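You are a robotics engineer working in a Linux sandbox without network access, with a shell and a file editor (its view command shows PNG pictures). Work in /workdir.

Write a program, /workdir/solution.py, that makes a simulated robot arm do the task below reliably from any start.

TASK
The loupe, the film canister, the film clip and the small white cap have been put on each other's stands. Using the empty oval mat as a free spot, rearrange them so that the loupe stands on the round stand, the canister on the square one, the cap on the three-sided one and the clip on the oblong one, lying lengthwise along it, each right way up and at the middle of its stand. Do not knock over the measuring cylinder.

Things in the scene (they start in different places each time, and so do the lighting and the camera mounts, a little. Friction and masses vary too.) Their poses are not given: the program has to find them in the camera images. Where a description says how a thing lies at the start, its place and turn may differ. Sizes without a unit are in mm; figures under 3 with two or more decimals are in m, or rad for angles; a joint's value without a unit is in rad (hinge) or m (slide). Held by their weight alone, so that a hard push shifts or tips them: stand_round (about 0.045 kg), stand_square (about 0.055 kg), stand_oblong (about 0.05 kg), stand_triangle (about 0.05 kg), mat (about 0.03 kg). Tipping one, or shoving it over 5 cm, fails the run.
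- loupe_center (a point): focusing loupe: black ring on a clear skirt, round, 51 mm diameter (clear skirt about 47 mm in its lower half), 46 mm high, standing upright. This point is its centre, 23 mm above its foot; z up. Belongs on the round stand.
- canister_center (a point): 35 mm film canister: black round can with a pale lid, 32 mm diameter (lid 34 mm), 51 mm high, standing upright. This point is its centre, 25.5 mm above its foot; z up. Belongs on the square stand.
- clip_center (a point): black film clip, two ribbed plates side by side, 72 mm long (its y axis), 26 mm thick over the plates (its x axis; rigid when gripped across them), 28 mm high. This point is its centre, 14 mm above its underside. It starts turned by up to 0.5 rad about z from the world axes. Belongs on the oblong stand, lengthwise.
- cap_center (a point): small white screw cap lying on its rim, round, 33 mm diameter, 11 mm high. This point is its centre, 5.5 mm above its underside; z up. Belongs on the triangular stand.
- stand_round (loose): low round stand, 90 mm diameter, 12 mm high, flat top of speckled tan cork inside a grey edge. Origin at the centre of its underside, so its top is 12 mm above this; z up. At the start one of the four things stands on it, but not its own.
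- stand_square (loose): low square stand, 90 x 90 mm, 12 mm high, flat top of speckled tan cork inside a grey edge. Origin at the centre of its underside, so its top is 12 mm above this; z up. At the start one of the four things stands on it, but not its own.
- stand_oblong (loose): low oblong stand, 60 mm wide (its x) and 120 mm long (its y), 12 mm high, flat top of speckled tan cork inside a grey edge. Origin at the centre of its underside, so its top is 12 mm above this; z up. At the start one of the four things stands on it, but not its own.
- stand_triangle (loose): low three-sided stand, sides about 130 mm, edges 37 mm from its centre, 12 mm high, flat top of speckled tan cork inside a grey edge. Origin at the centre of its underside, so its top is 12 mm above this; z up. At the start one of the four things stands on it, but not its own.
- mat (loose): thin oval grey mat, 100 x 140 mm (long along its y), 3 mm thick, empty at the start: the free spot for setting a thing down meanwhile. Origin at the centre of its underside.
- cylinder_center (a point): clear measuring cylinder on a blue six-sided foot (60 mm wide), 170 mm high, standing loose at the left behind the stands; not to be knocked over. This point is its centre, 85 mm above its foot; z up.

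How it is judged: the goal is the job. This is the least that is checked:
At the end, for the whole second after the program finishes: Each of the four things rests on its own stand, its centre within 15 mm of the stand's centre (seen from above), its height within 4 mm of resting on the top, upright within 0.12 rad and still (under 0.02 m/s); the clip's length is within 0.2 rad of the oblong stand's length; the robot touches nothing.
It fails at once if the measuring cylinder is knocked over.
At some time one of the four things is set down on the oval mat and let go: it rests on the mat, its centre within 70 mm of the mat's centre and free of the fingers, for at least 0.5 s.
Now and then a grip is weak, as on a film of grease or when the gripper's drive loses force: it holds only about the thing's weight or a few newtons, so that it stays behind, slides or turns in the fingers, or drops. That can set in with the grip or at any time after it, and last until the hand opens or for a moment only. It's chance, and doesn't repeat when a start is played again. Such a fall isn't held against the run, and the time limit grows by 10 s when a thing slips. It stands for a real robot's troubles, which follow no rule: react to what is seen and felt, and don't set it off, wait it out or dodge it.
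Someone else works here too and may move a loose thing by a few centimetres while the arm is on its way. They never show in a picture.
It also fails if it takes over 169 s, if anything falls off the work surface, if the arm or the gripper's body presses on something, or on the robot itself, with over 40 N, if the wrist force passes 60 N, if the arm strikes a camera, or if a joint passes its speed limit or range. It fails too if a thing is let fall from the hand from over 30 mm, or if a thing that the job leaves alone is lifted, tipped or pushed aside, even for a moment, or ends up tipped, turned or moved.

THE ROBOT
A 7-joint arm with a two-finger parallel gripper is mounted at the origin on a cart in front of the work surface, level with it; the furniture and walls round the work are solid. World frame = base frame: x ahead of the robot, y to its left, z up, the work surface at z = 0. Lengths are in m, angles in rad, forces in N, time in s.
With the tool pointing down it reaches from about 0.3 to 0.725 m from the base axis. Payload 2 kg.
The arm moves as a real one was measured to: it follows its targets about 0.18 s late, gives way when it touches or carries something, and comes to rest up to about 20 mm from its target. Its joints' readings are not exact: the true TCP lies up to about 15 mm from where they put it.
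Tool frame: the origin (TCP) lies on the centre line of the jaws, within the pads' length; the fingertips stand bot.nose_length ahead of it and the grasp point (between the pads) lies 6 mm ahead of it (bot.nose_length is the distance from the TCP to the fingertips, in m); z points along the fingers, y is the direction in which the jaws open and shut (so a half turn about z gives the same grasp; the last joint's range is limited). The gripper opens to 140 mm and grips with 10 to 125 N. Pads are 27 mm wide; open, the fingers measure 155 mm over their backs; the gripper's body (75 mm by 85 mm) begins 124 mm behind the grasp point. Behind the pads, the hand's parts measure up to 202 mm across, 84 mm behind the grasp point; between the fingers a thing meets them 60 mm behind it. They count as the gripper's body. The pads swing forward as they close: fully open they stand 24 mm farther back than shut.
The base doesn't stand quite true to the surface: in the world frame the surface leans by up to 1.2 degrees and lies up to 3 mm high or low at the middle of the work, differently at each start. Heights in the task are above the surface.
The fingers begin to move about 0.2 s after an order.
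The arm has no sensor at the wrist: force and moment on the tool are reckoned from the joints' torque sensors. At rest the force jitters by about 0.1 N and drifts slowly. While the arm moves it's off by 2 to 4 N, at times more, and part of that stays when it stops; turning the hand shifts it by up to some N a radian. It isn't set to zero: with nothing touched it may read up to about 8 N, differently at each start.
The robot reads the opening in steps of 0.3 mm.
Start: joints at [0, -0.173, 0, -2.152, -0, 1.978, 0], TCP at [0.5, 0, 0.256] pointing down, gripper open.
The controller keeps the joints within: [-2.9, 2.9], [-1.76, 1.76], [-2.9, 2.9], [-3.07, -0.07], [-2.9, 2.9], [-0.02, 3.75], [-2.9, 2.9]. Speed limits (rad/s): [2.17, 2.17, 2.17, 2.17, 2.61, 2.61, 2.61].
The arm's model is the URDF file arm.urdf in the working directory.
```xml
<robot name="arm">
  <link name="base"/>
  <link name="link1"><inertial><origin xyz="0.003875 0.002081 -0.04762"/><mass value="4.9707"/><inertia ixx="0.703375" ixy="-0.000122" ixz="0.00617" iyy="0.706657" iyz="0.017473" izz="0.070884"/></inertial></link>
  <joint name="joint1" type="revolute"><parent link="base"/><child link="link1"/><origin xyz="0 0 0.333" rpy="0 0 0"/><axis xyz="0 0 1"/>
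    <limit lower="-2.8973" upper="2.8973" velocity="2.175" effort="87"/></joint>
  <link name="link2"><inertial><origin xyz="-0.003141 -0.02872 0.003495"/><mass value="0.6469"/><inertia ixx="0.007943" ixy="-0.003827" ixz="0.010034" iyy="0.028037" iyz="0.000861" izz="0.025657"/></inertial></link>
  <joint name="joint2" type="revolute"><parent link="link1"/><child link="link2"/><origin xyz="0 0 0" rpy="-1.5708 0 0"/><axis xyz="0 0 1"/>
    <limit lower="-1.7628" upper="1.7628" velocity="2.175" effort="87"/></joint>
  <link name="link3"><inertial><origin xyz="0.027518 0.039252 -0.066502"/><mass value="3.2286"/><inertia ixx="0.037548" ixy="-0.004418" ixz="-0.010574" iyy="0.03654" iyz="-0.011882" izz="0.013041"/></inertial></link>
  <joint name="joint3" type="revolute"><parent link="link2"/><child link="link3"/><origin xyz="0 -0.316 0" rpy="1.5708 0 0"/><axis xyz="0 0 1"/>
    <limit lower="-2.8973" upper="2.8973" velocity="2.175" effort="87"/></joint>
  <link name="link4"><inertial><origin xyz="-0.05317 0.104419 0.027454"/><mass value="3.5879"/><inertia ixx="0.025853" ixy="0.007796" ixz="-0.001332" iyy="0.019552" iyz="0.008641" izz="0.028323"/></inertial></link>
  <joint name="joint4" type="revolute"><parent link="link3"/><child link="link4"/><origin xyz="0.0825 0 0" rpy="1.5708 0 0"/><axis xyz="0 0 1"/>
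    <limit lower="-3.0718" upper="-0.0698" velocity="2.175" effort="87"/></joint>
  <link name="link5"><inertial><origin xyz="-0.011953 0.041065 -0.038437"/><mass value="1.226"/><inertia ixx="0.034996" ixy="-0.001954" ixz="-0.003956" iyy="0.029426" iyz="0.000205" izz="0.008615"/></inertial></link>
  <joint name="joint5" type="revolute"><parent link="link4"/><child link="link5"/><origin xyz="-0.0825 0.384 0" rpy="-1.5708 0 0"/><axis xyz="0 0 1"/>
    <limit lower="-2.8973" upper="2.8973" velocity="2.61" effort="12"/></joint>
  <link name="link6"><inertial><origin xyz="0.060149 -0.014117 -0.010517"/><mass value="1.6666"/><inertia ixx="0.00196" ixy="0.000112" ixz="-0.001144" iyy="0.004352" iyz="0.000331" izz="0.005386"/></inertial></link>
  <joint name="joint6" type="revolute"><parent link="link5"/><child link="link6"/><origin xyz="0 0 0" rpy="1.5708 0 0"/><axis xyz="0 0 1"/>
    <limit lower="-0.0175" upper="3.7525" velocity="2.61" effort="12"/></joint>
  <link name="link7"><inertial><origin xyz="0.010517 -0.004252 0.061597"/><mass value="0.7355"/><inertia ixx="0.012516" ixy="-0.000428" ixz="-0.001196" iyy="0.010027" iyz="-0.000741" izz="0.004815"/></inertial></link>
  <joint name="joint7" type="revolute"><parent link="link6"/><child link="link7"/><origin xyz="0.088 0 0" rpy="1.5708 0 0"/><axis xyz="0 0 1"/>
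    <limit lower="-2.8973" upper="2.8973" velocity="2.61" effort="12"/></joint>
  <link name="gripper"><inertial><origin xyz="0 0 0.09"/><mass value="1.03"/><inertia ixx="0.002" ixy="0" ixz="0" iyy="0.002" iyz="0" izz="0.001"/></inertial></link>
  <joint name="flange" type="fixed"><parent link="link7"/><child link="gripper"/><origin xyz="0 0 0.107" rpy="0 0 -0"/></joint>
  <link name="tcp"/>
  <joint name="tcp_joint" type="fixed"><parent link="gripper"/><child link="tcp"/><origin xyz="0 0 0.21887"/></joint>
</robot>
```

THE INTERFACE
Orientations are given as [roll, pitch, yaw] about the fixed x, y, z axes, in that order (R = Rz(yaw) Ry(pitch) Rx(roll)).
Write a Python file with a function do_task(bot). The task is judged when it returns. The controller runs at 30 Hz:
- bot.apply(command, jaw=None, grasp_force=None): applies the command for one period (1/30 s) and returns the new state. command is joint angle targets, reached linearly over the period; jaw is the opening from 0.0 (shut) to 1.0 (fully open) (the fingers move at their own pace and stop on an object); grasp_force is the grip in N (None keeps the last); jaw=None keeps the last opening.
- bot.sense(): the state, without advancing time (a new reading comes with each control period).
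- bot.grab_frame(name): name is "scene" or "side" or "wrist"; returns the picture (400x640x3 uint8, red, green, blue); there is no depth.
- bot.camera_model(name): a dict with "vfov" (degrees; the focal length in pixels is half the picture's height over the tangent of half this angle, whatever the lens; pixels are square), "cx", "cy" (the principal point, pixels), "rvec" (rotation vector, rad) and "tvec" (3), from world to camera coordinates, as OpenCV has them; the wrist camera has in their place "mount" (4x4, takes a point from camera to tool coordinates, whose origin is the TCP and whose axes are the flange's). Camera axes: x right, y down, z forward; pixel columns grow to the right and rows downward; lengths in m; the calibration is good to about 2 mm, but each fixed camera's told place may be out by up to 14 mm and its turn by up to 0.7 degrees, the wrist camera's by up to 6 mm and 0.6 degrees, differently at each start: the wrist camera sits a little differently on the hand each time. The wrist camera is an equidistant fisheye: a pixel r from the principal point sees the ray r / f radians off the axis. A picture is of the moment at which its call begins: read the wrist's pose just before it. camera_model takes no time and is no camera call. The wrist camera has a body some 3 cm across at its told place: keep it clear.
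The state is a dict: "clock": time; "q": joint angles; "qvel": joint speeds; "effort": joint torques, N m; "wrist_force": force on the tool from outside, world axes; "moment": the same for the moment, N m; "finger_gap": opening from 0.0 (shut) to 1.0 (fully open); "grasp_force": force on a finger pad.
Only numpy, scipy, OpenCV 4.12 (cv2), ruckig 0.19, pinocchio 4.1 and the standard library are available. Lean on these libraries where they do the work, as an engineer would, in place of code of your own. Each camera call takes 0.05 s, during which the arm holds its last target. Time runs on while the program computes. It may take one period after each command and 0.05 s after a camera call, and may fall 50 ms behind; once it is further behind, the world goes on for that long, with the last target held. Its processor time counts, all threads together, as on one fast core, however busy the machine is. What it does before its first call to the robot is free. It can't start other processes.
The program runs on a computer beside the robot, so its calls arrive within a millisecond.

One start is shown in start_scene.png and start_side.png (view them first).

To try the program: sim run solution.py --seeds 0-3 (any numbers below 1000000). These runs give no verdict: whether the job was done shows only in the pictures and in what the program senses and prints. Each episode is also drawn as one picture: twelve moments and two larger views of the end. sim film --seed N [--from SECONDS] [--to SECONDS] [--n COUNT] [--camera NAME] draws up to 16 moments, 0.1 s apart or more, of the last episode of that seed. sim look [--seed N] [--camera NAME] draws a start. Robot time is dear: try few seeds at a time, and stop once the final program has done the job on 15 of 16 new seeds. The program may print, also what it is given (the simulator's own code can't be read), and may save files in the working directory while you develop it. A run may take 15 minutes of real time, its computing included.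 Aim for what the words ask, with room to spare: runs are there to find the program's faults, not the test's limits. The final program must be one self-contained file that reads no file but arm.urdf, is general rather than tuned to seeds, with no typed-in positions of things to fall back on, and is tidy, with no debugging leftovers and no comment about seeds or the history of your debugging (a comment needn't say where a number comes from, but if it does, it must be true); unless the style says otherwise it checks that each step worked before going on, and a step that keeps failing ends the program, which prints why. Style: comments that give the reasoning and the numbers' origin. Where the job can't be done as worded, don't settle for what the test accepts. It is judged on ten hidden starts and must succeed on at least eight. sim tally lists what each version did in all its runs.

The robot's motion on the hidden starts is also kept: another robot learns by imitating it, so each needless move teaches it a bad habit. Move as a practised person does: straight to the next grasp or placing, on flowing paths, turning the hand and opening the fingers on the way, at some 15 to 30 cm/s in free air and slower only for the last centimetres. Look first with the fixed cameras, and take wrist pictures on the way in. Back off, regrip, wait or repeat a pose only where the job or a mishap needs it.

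View /workdir/start_scene.png

View /workdir/start_side.png

```bash
cd /workdir; ls -la; sim --help; sim run --help; sim look --help; sim film --help; nproc; python3 -c "import matplotlib; print(1)"; python3 -V
```

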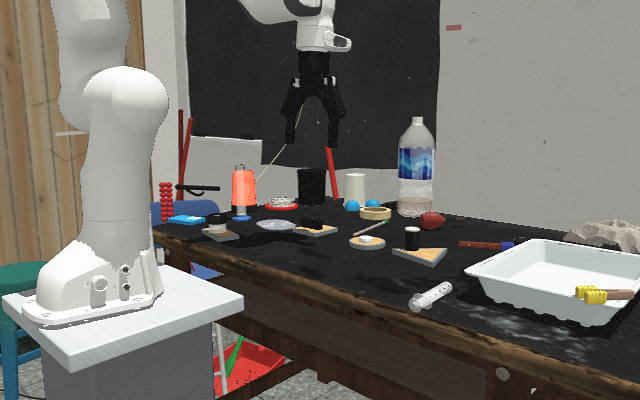

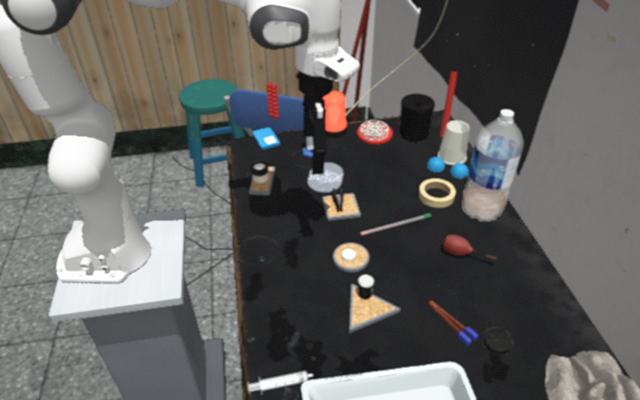

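```text
total 812
drwxr-xr-x  3 agent agent   4096 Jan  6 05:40 .
drwxr-xr-x 23 root  root    4096 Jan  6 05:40 ..
-rw-r--r--  1 agent agent   3564 Jan  1  1970 arm.urdf
drwxr-xr-x  2 agent agent   4096 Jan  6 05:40 pics
-rw-r--r--  1 agent agent 431707 Jan  1  1970 start_scene.png
-rw-r--r--  1 agent agent 376869 Jan  1  1970 start_side.png
usage: sim [-h] {run,look,film,tally} ...

positional arguments:
  {run,look,film,tally}

options:
  -h, --help            show this help message and exit
usage: sim run [-h] [--seeds SEEDS] [--film] program

positional arguments:
  program

options:
  -h, --help     show this help message and exit
  --seeds SEEDS
  --film
usage: sim look [-h] [--seed SEED] [--camera CAMERA]

options:
  -h, --help       show this help message and exit
  --seed SEED
  --camera CAMERA
usage: sim film [-h] [--seed SEED] [--from START] [--to STOP] [--n N]
                [--camera CAMERA]

options:
  -h, --help       show this help message and exit
  --seed SEED
  --from START
  --to STOP
  --n N
  --camera CAMERA
4
Python 3.13.15
Traceback (most recent call last):
  File "<string>", line 1, in <module>
    import matplotlib; print(1)
    ^^^^^^^^^^^^^^^^^
ModuleNotFoundError: No module named 'matplotlib'
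```

```bash
cd /workdir; sim look --seed 1 --camera wrist; sim look --seed 1 --camera side; sim look --seed 2; sim tally; ls pics
```

```text
picture: /workdir/pics/look_1.png
picture: /workdir/pics/look_2.png
picture: /workdir/pics/look_3.png
no runs yet
look_1.png
look_2.png
look_3.png
```

View /workdir/pics/look_1.png

View /workdir/pics/look_2.png

View /workdir/pics/look_3.png

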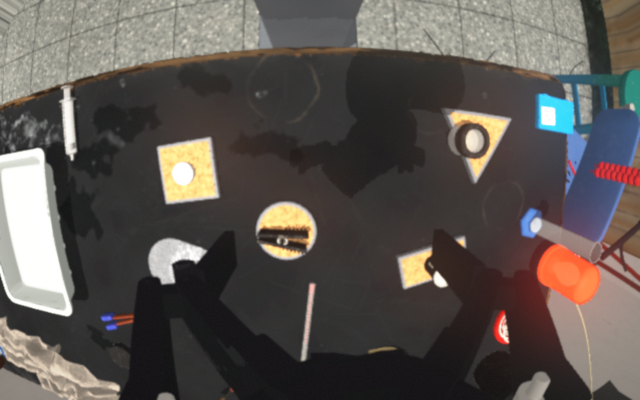

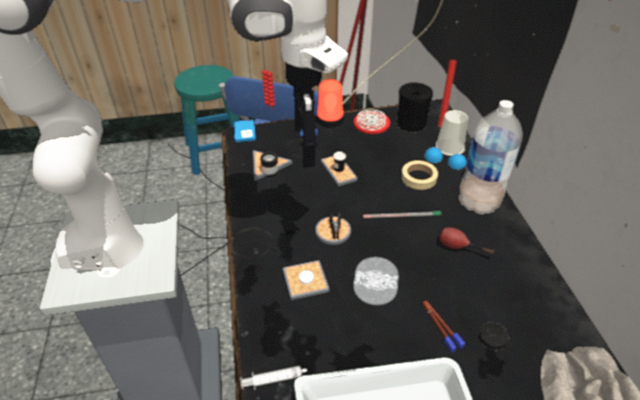

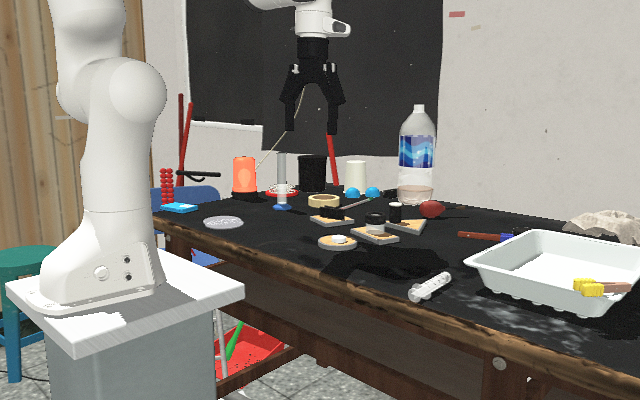

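```bash
cd /workdir; mkdir -p data; cat > probe.py <<'E'
import numpy as np, pickle, os, time
def do_task(bot):
    d={'s':bot.sense(),'nose':bot.nose_length}
    for n in ('scene','side','wrist'):
        d[n]=bot.grab_frame(n); d[n+'_m']=bot.camera_model(n)
    k='%.5f'%d['side_m']['tvec'][0]
    pickle.dump(d,open(f'data/start_{k}.pkl','wb'))
    print(k,{a:b for a,b in d.items() if a not in('scene','side','wrist')})
E
time sim run probe.py --seeds 0-7 | cut -c1-1500 | head -70; ls data pics
```

```text
seed 0: ran (1.45 s)
  peaks (forces smoothed over 0.04 s; joint_speed as a share of its limit): {'wrist_N': 0.04, 'joint_speed': 0.0}
  printed:
    -0.50109 {'s': {'clock': 0.0, 'q': array([-1.53693512e-06, -1.63329798e-01,  3.31852013e-06, -2.15088326e+00,
           -2.54893919e-07,  1.97850053e+00,  3.31100907e-06]), 'qvel': array([-0.00093075, -0.00028694, -0.00058491,  0.00018258,  0.00065369,
            0.00100581,  0.00012247]), 'effort': array([ -1.72435884, -29.57263908,  -1.85712447,  26.10503921,
             0.19332282,   2.52536384,  -0.08864257]), 'wrist_force': array([ 2.40060968,  2.92102791, -4.7847274 ]), 'moment': array([ 0.24936904, -0.36681959, -0.1004498 ]), 'grasp_force': 0.0, 'finger_gap': 1.0003857142857142}, 'nose': 0.025, 'scene_m': {'vfov': 45.01532900008666, 'cx': 318.67734234152607, 'cy': 199.53896649687255, 'rvec': array([ 1.62672259, -0.74660501,  0.555077  ]), 'tvec': array([-0.34520865,  0.17192299,  0.87477208])}, 'side_m': {'vfov': 42.37162412840925, 'cx': 317.8167564114467, 'cy': 200.52145393846067, 'rvec': array([ 2.26764709, -0.23226656,  0.06951351]), 'tvec': array([-0.50109227,  0.14666192,  1.27988241])}, 'wrist_m': {'vfov': 65.70646984690485, 'cx': 316.1118780181666, 'cy': 203.00486517797447, 'mount': array([[ 8.06080469e-04,  9.73214789e-01,  2.29896335e-01,
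            -7.76292780e-02],
           [-9.99999650e-01,  8.36211393e-04, -3.36373698e-05,
             1.82903965e-02],
           [-2.24978320e-04, -2.29896227e-01,  9.73215122e-01,
            -1.99529996e-01],
           [ 0.00000000e+00,  0.00000000e+00,  0.00000000e+00,
             1.00000000e+00]])}}
seed 1: ran (1.45 s)
  peaks (forces smoothed over 0.04 s; joint_speed as a share of its limit): {'wrist_N': 0.04, 'joint_speed': 0.0}
  printed:
    -0.51405 {'s': {'clock': 0.0, 'q': array([ 3.72817059e-07, -1.63275197e-01,  3.75529852e-07, -2.15088408e+00,
            3.55720082e-07,  1.97852177e+00, -6.60990746e-07]), 'qvel': array([-0.00065871, -0.00028916,  0.0008526 ,  0.00039171,  0.00045707,
            0.00047364,  0.00036056]), 'effort': array([  2.26939925, -27.40663012,   2.2656196 ,  25.5494878 ,
             0.93196271,   3.01417868,  -0.3120471 ]), 'wrist_force': array([-0.03272861, -3.99174699, -1.26637397]), 'moment': array([-0.07974641,  0.09160113, -0.31250807]), 'grasp_force': 0.0, 'finger_gap': 1.0003857142857142}, 'nose': 0.025, 'scene_m': {'vfov': 45.01532900008666, 'cx': 318.67734234152607, 'cy': 199.53896649687255, 'rvec': array([ 1.66064876, -0.73161188,  0.5715046 ]), 'tvec': array([-0.34965357,  0.16557469,  0.8470803 ])}, 'side_m': {'vfov': 42.37162412840925, 'cx': 317.8167564114467, 'cy': 200.52145393846067, 'rvec': array([ 2.31874038, -0.21552413,  0.05491527]), 'tvec': array([-0.51405049,  0.11759061,  1.30205069])}, 'wrist_m': {'vfov': 65.70646984690485, 'cx': 316.1118780181666, 'cy': 203.00486517797447, 'mount': array([[ 8.06080469e-04,  9.73214789e-01,  2.29896335e-01,
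            -7.76287307e-02],
           [-9.99999650e-01,  8.36211393e-04, -3.36373698e-05,
             1.82864809e-02],
           [-2.24978320e-04, -2.29896227e-01,  9.73215122e-01,
            -1.99537457e-01],
           [ 0.00000000e+00,  0.00000000e+00,  0.00000000e+00,
             1.00000000e+00]])}}
seed 2: ran (1.45 s)
  peaks (forces smoothed over 0.04 s; joint_speed as a share of its limit): {'wrist_N': 0.08, 'joint_speed': 0.0}
  printed:
    -0.52938 {'s': {'clock': 0.0, 'q': array([ 3.13792437e-06, -1.63340200e-01,  1.71777109e-06, -2.15088410e+00,
           -1.79461208e-06,  1.97850577e+00,  5.34125494e-07]), 'qvel': array([ 4.31707263e-04,  1.69614001e-04, -2.74133346e-04, -6.53124535e-04,
            2.88305852e-04,  1.97915371e-04, -3.02742748e-06]), 'effort': array([ -0.1473781 , -29.46396271,  -0.29138958,  26.72398052,
             0.36148963,   3.09411472,  -0.08087907]), 'wrist_force': array([-0.1946229 , -0.52869779, -4.42735101]), 'moment': array([ 0.36319637, -0.03520622, -0.01393498]), 'grasp_force': 0.0, 'finger_gap': 1.0003857142857142}, 'nose': 0.025, 'scene_m': {'vfov': 45.01532900008666, 'cx': 318.67734234152607, 'cy': 199.53896649687255, 'rvec': array([ 1.64426164, -0.71815365,  0.58325377]), 'tvec': array([-0.34306579,  0.14922634,  0.87530926])}, 'side_m': {'vfov': 42.37162412840925, 'cx': 317.8167564114467, 'cy': 200.52145393846067, 'rvec': array([ 2.25567817, -0.20784653,  0.08629124]), 'tvec': array([-0.52938395,  0.16870964,  1.28119965])}, 'wrist_m': {'vfov': 65.70646984690485, 'cx': 316.1118780181666, 'cy': 203.00486517797447, 'mount': array([[ 8.06080469e-04,  9.73214789e-01,  2.29896335e-01,
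            -7.76220687e-02],
           [-9.99999650e-01,  8.36211393e-04, -3.36373698e-05,
             1.82885442e-02],
           [-2.24978320e-04, -2.29896227e-01,  9.73215122e-01,
            -1.99542739e-01],
           [ 0.00000000e+00,  0.00000000e+00,  0.00000000e+00,
             1.00000000e+00]])}}
seed 3: ran (1.45 s)
  peaks (forces smoothed over 0.04 s; joint_speed as a share of its limit): {'wrist_N': 0.05, 'joint_speed': 0.0}
  printed:
    -0.52872 {'s': {'clock': 0.0, 'q': array([ 1.33079158e-06, -1.63393127e-01, -4.27771157e-07, -2.15088853e+00,
            3.26025124e-06,  1.97849303e+00,  1.19786948e-06]), 'qvel': array([-6.63139410e-05,  3.24904830e-04, -1.48615722e-04, -1.96134085e-04,
            2.17673934e-04, -3.77123890e-04,  3.48235942e-05]), 'effort': array([ -0.56092446, -26.93148081,  -0.78192868,  23.1519893 ,
             0.59701633,   2.20978804,   0.06232062]), 'wrist_force': array([1.7457186 , 0.79427514, 1.72813382]), 'moment': array([ 0.03639164, -0.18392711,  0.03780277]), 'grasp_force': 0.0, 'finger_gap': 1.0003857142857142}, 'nose': 0.025, 'scene_m': {'vfov': 45.01532900008666, 'cx': 318.67734234152607, 'cy': 199.53896649687255, 'rvec': array([ 1.6618489 , -0.66584819,  0.6099327 ]), 'tvec': array([-0.33218141,  0.13726722,  0.86195289])}, 'side_m': {'vfov': 42.37162412840925, 'cx': 317.8167564114467, 'cy': 200.52145393846067, 'rvec': array([ 2.2901022 , -0.17482497,  0.138819  ]), 'tvec': array([-0.52872319,  0.10964213,  1.27078666])}, 'wrist_m': {'vfov': 65.70646984690485, 'cx': 316.1118780181666, 'cy': 203.00486517797447, 'mount': array([[ 8.06080469e-04,  9.73214789e-01,  2.29896335e-01,
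            -7.76256648e-02],
           [-9.99999650e-01,  8.36211393e-04, -3.36373698e-05,
             1.82903383e-02],
           [-2.24978320e-04, -2.29896227e-01,  9.73215122e-01,
            -1.99534930e-01],
           [ 0.00000000e+00,  0.00000000e+00,  0.00000000e+00,
             1.00000000e+00]])}}
seed 4: ran (1.45 s)
  peaks (forces smoothed over 0.04 s; joint_speed as a share of its limit): {'wrist_N': 0.04, 'joint_speed': 0.0}
  printed:
    -0.52381 {'s': {'clock': 0.0, 'q': array([ 8.68363587e-07, -1.63290863e-01,  1.12218392e-06, -2.15088166e+00,
            7.98454282e-07,  1.97851607e+00, -3.16821987e-06]), 'qvel': array([-0.00030348, -0.00069511, -0.00026804,  0.00038742,  0.00023115,
           -0.00037274,  0.00018557]), 'effort': array([  0.71335446, -27.53913456,   0.5557615 ,  27.0181829 ,
             0.81947399,   4.26376357,  -0.18420898]), 'wrist_force': array([-5.25342937, -1.16831071, -1.1700925 ]), 'moment': array([-0.13273456,  0.72774994, -0.08015023]), 'grasp_force': 0.0, 'finger_gap': 1.0003857142857142}, 'nose': 0.025, 'scene_m': {'vfov': 45.01532900008666, 'cx': 318.67734234152607, 'cy': 199.53896649687255, 'rvec': array([ 1.69209186, -0.73694968,  0.57576227]), 'tvec': array([-0.34232425,  0.16518119,  0.85867155])}, 'side_m': {'vfov': 42.37162412840925, 'cx': 317.8167564114467, 'cy': 200.52145393846067, 'rvec': array([ 2.29998595, -0.19807524,  0.08810771]), 'tvec': array([-0.5238096 ,  0.1371654 ,  1.29522468])}, 'wrist_m': {'vfov': 65.70646984690485, 'cx': 316.1118780181666, 'cy': 203.00486517797447, 'mount': array([[ 8.06080469e-04,  9.73214789e-01,  2.29896335e-01,
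            -7.76314801e-02],
           [-9.99999650e-01,  8.36211393e-04, -3.36373698e-05,
             1.82838544e-02],
           [-2.24978320e-04, -2.29896227e-01,  9.73215122e-01,
            -1.99538271e-01],
           [ 0.00000000e+00,  0.00000000e+00,  0.00000000e+00,
             1.00000000e+00]])}}
data:
start_-0.50109.pkl
start_-0.50218.pkl
start_-0.50779.pkl
start_-0.51405.pkl
start_-0.51988.pkl
start_-0.52381.pkl
start_-0.52872.pkl
start_-0.52938.pkl

pics:
look_1.png
look_2.png
look_3.png

real	0m11.715s
user	0m0.030s
sys	0m0.029s
```

```bash
cd /workdir; cat > v0.py <<'E'
import numpy as np,cv2,pickle,glob,os,pinocchio as pin
fs=sorted(glob.glob('data/start_*'),key=os.path.getmtime)
D=[pickle.load(open(f,'rb')) for f in fs]; print(fs)
m=pin.buildModelFromUrdf('arm.urdf');dd=m.createData()
def fk(q):
    pin.framesForwardKinematics(m,dd,q);return dd.oMf[m.getFrameId('tcp')].homogeneous.copy()
cv2.imwrite('pics/w.png',np.vstack([np.hstack([d['wrist'] for d in D[i:i+2]]) for i in range(0,8,2)])[...,::-1])
xs=np.arange(.25,.8,.001);ys=np.arange(-.42,.48,.001)
P=np.stack([*np.meshgrid(xs,ys,indexing='ij'),np.full((len(xs),len(ys)),.012)],-1)
out=[]
for d in D:
    c=d['side_m'];f=200/np.tan(np.radians(c['vfov'])/2);R=cv2.Rodrigues(c['rvec'])[0];p=P@R.T+c['tvec']
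    print(-R.T@c['tvec'])
    a=cv2.remap(d['side'],(f*p[...,0]/p[...,2]+c['cx']).astype('f'),(f*p[...,1]/p[...,2]+c['cy']).astype('f'),cv2.INTER_CUBIC)
    c=d['wrist_m'];f=200/np.tan(np.radians(c['vfov'])/2);T=fk(d['s']['q'])@c['mount'];p=(P-T[:3,3])@T[:3,:3]
    r=np.hypot(p[...,0],p[...,1]);k=f*np.arctan2(r,p[...,2])/r
    b=cv2.remap(d['wrist'],(k*p[...,0]+c['cx']).astype('f'),(k*p[...,1]+c['cy']).astype('f'),cv2.INTER_CUBIC)
    out.append(np.hstack([a,b]))
print(T,fk(d['s']['q']),f)
cv2.imwrite('pics/o1.png',np.vstack(out[:4])[...,::-1]);cv2.imwrite('pics/o2.png',np.vstack(out[4:])[...,::-1])
E
python3 v0.py
```

View /workdir/pics/w.png

View /workdir/pics/o1.png

View /workdir/pics/o2.png

```text
['data/start_-0.52938.pkl', 'data/start_-0.51405.pkl', 'data/start_-0.52872.pkl', 'data/start_-0.50109.pkl', 'data/start_-0.51988.pkl', 'data/start_-0.50218.pkl', 'data/start_-0.52381.pkl', 'data/start_-0.50779.pkl']
[ 0.37136483 -0.95982787  0.94392874]
[ 0.38339489 -0.94544701  0.96568615]
[ 0.33017969 -0.95098634  0.9450263 ]
[ 0.34993746 -0.96107561  0.92982773]
[ 0.36301072 -0.95158951  0.97004193]
[ 0.37432387 -0.97369606  0.93462598]
[ 0.36744687 -0.94457325  0.9713712 ]
[ 0.34074763 -0.98031384  0.92061135]
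[[ 8.08205018e-04  9.75251802e-01  2.21095612e-01  4.23767982e-01]
 [ 9.99999648e-01 -8.38109473e-04  4.14437902e-05 -1.82784672e-02]
 [ 2.25720458e-04  2.21095501e-01 -9.75252136e-01  4.51802079e-01]
 [ 0.00000000e+00  0.00000000e+00  0.00000000e+00  1.00000000e+00]] [[ 9.99959199e-01 -1.25141881e-07 -9.03329840e-03  4.99592078e-01]
 [-5.25733242e-08 -1.00000000e+00  8.03368807e-06  3.91472891e-06]
 [-9.03329840e-03 -8.03288538e-06 -9.99959199e-01  2.51563454e-01]
 [ 0.00000000e+00  0.00000000e+00  0.00000000e+00  1.00000000e+00]] 309.70691628693146
```

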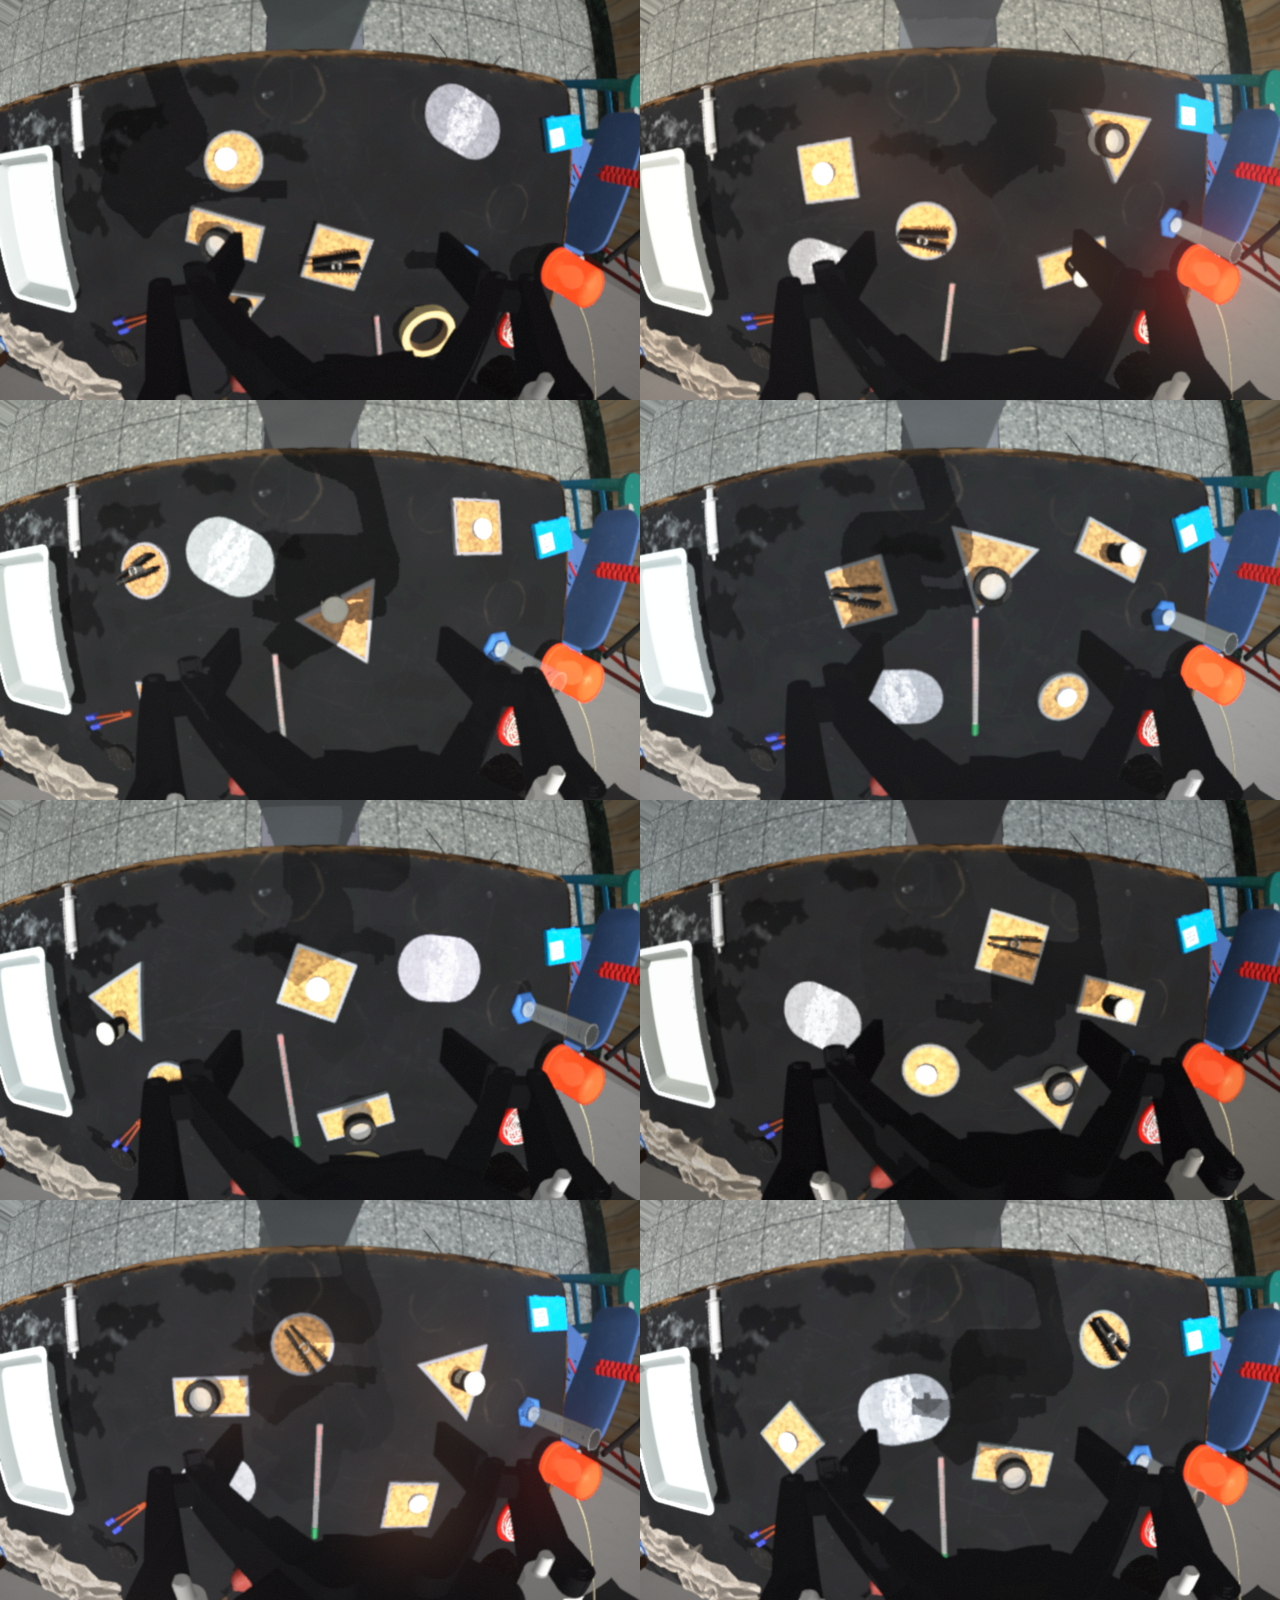

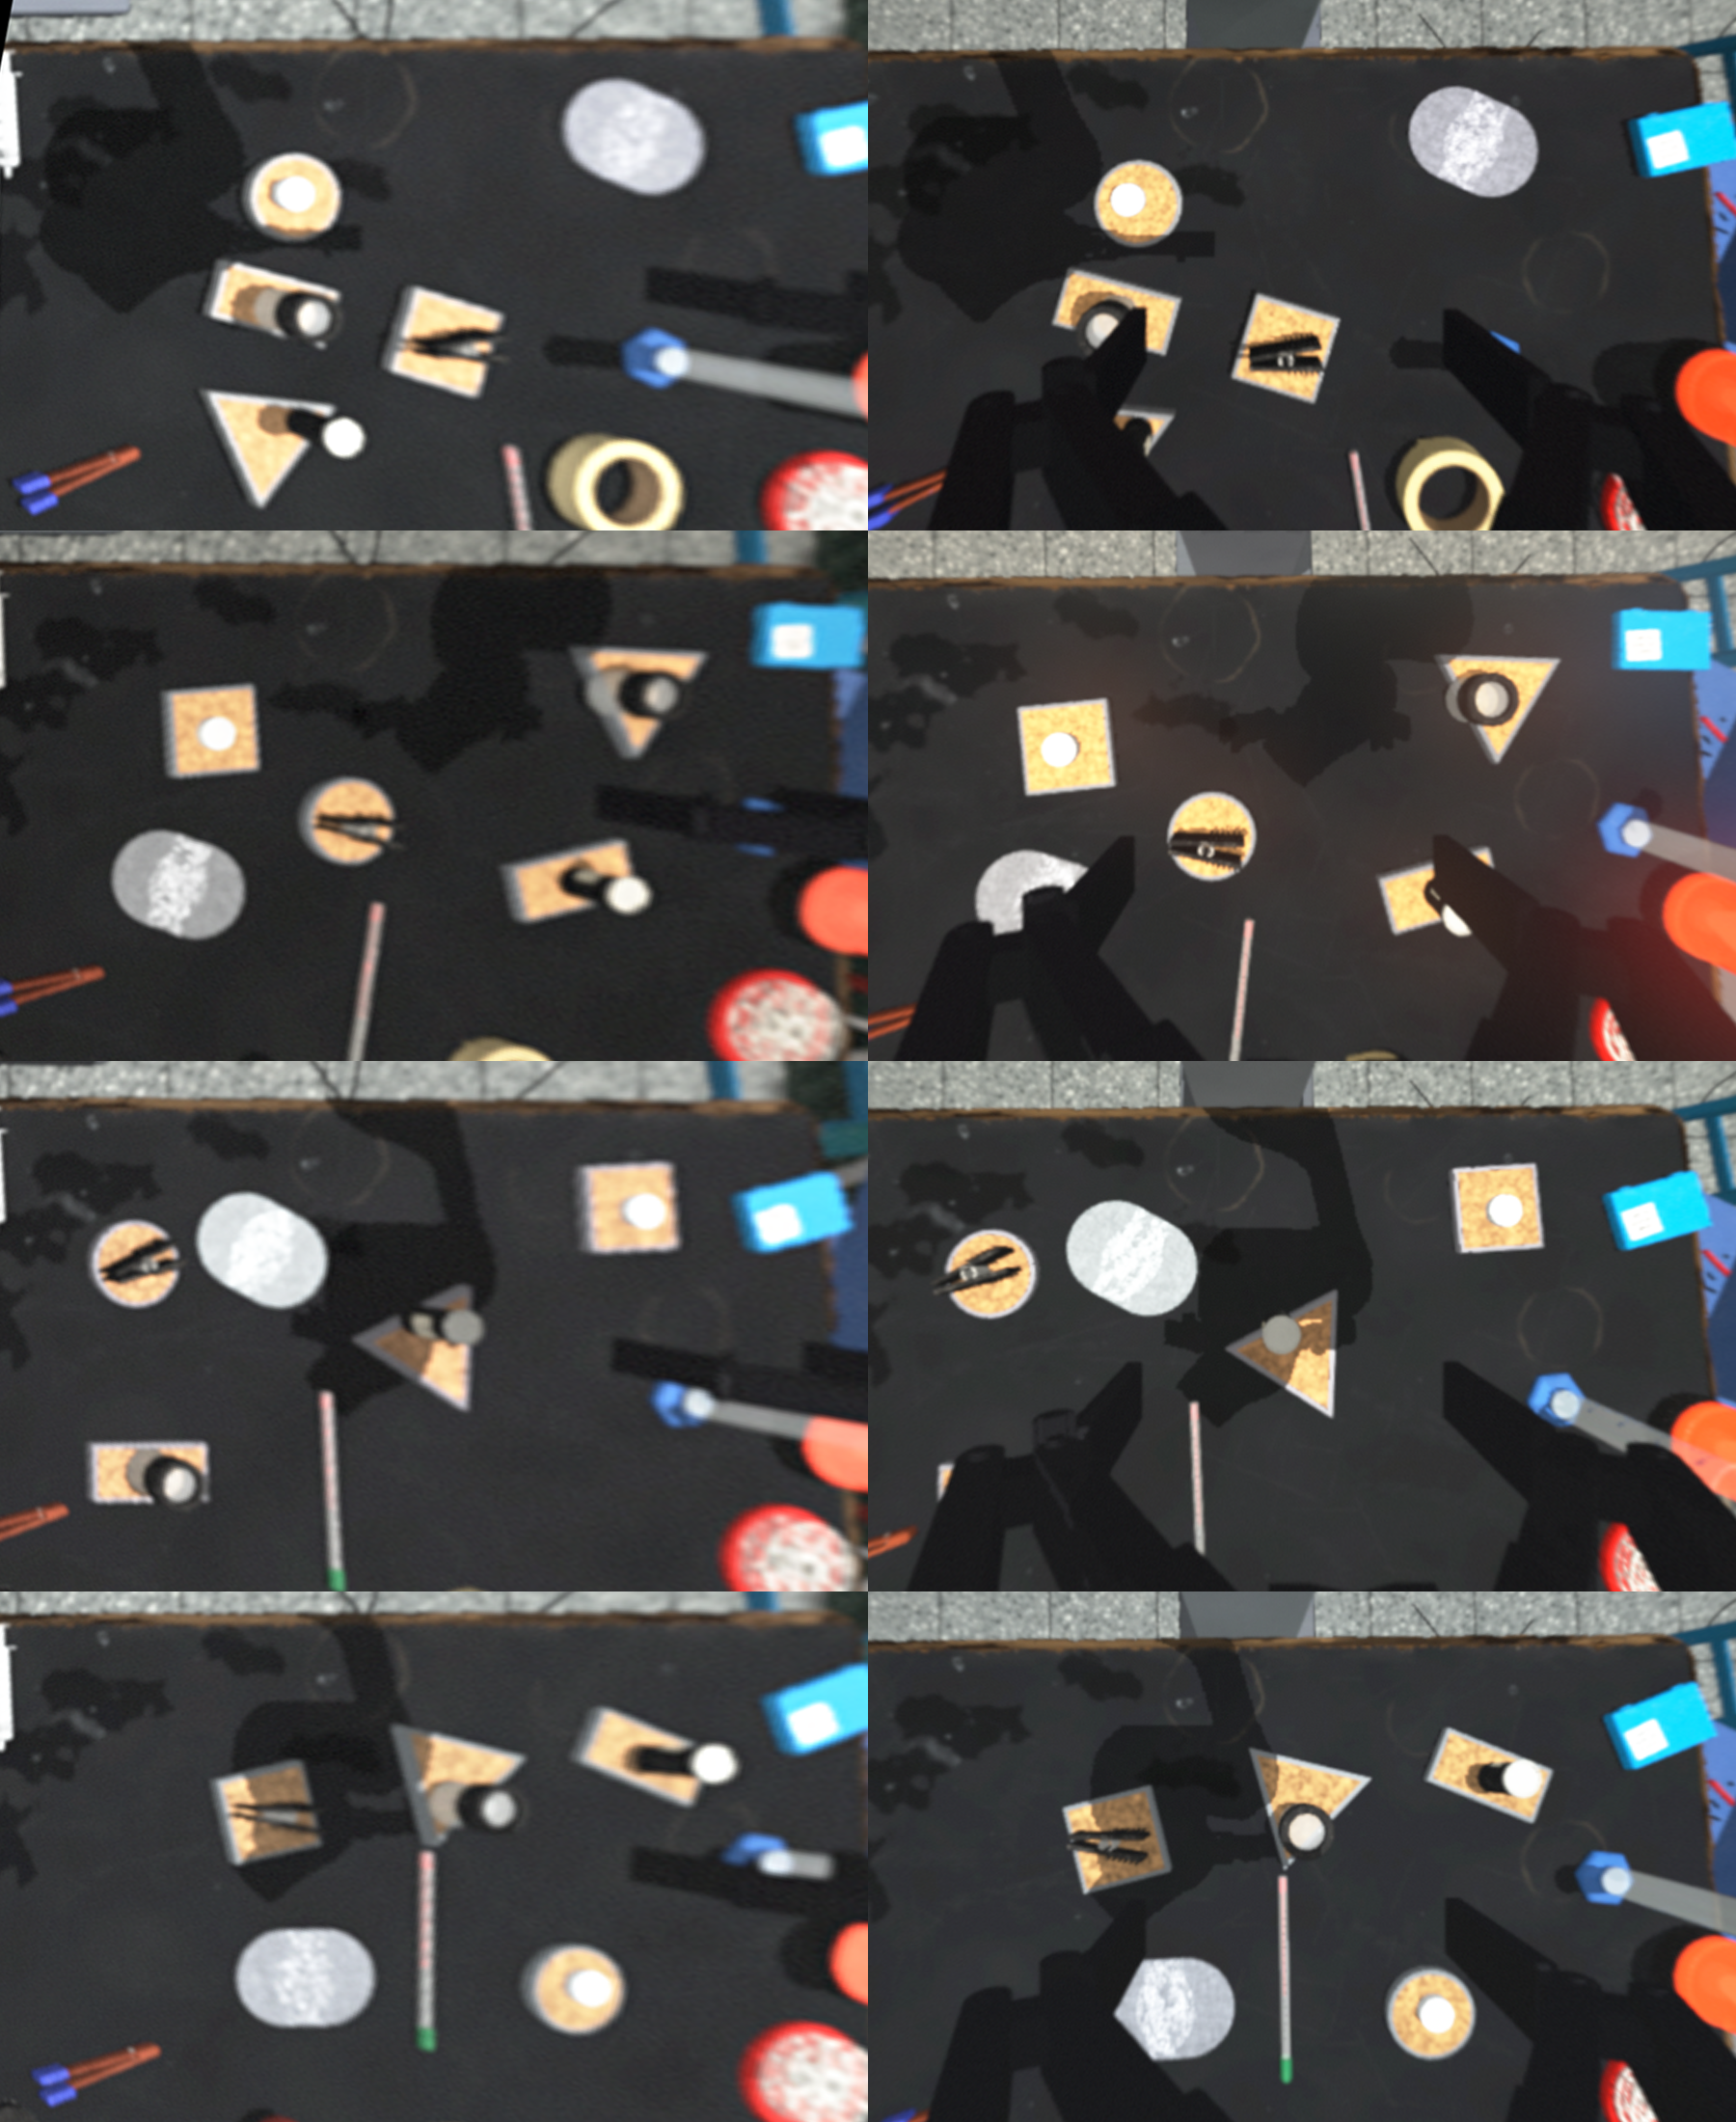

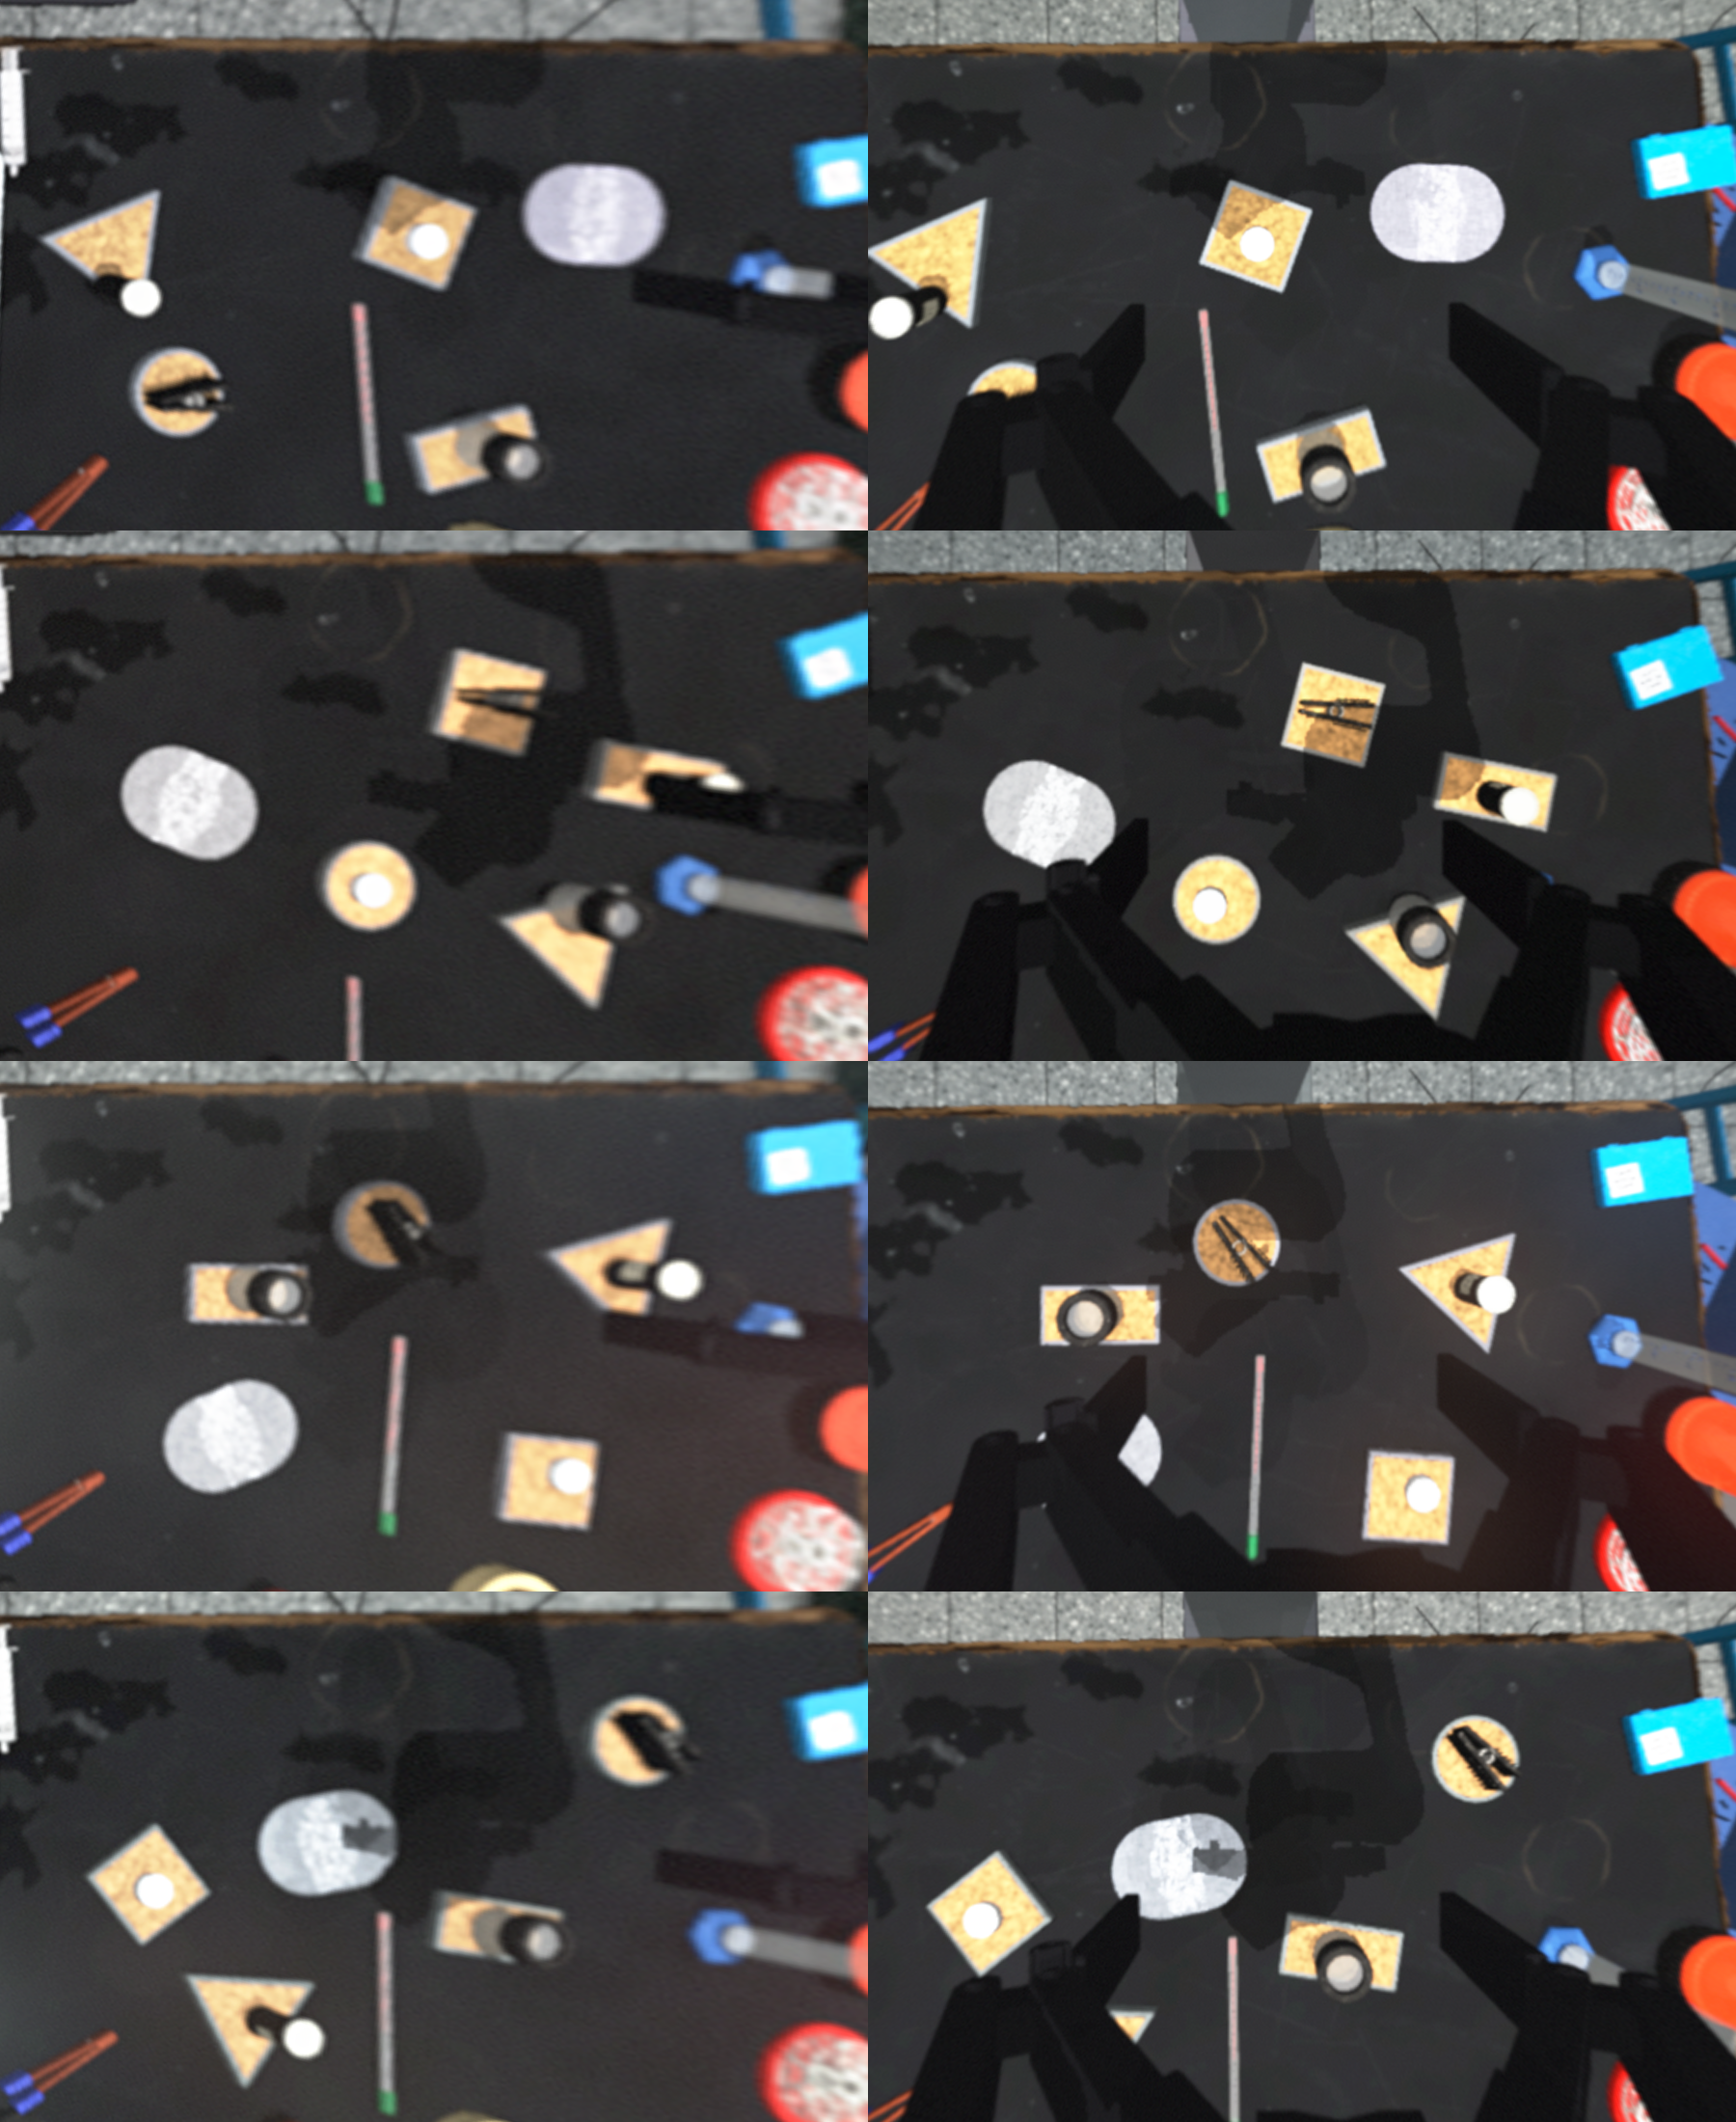

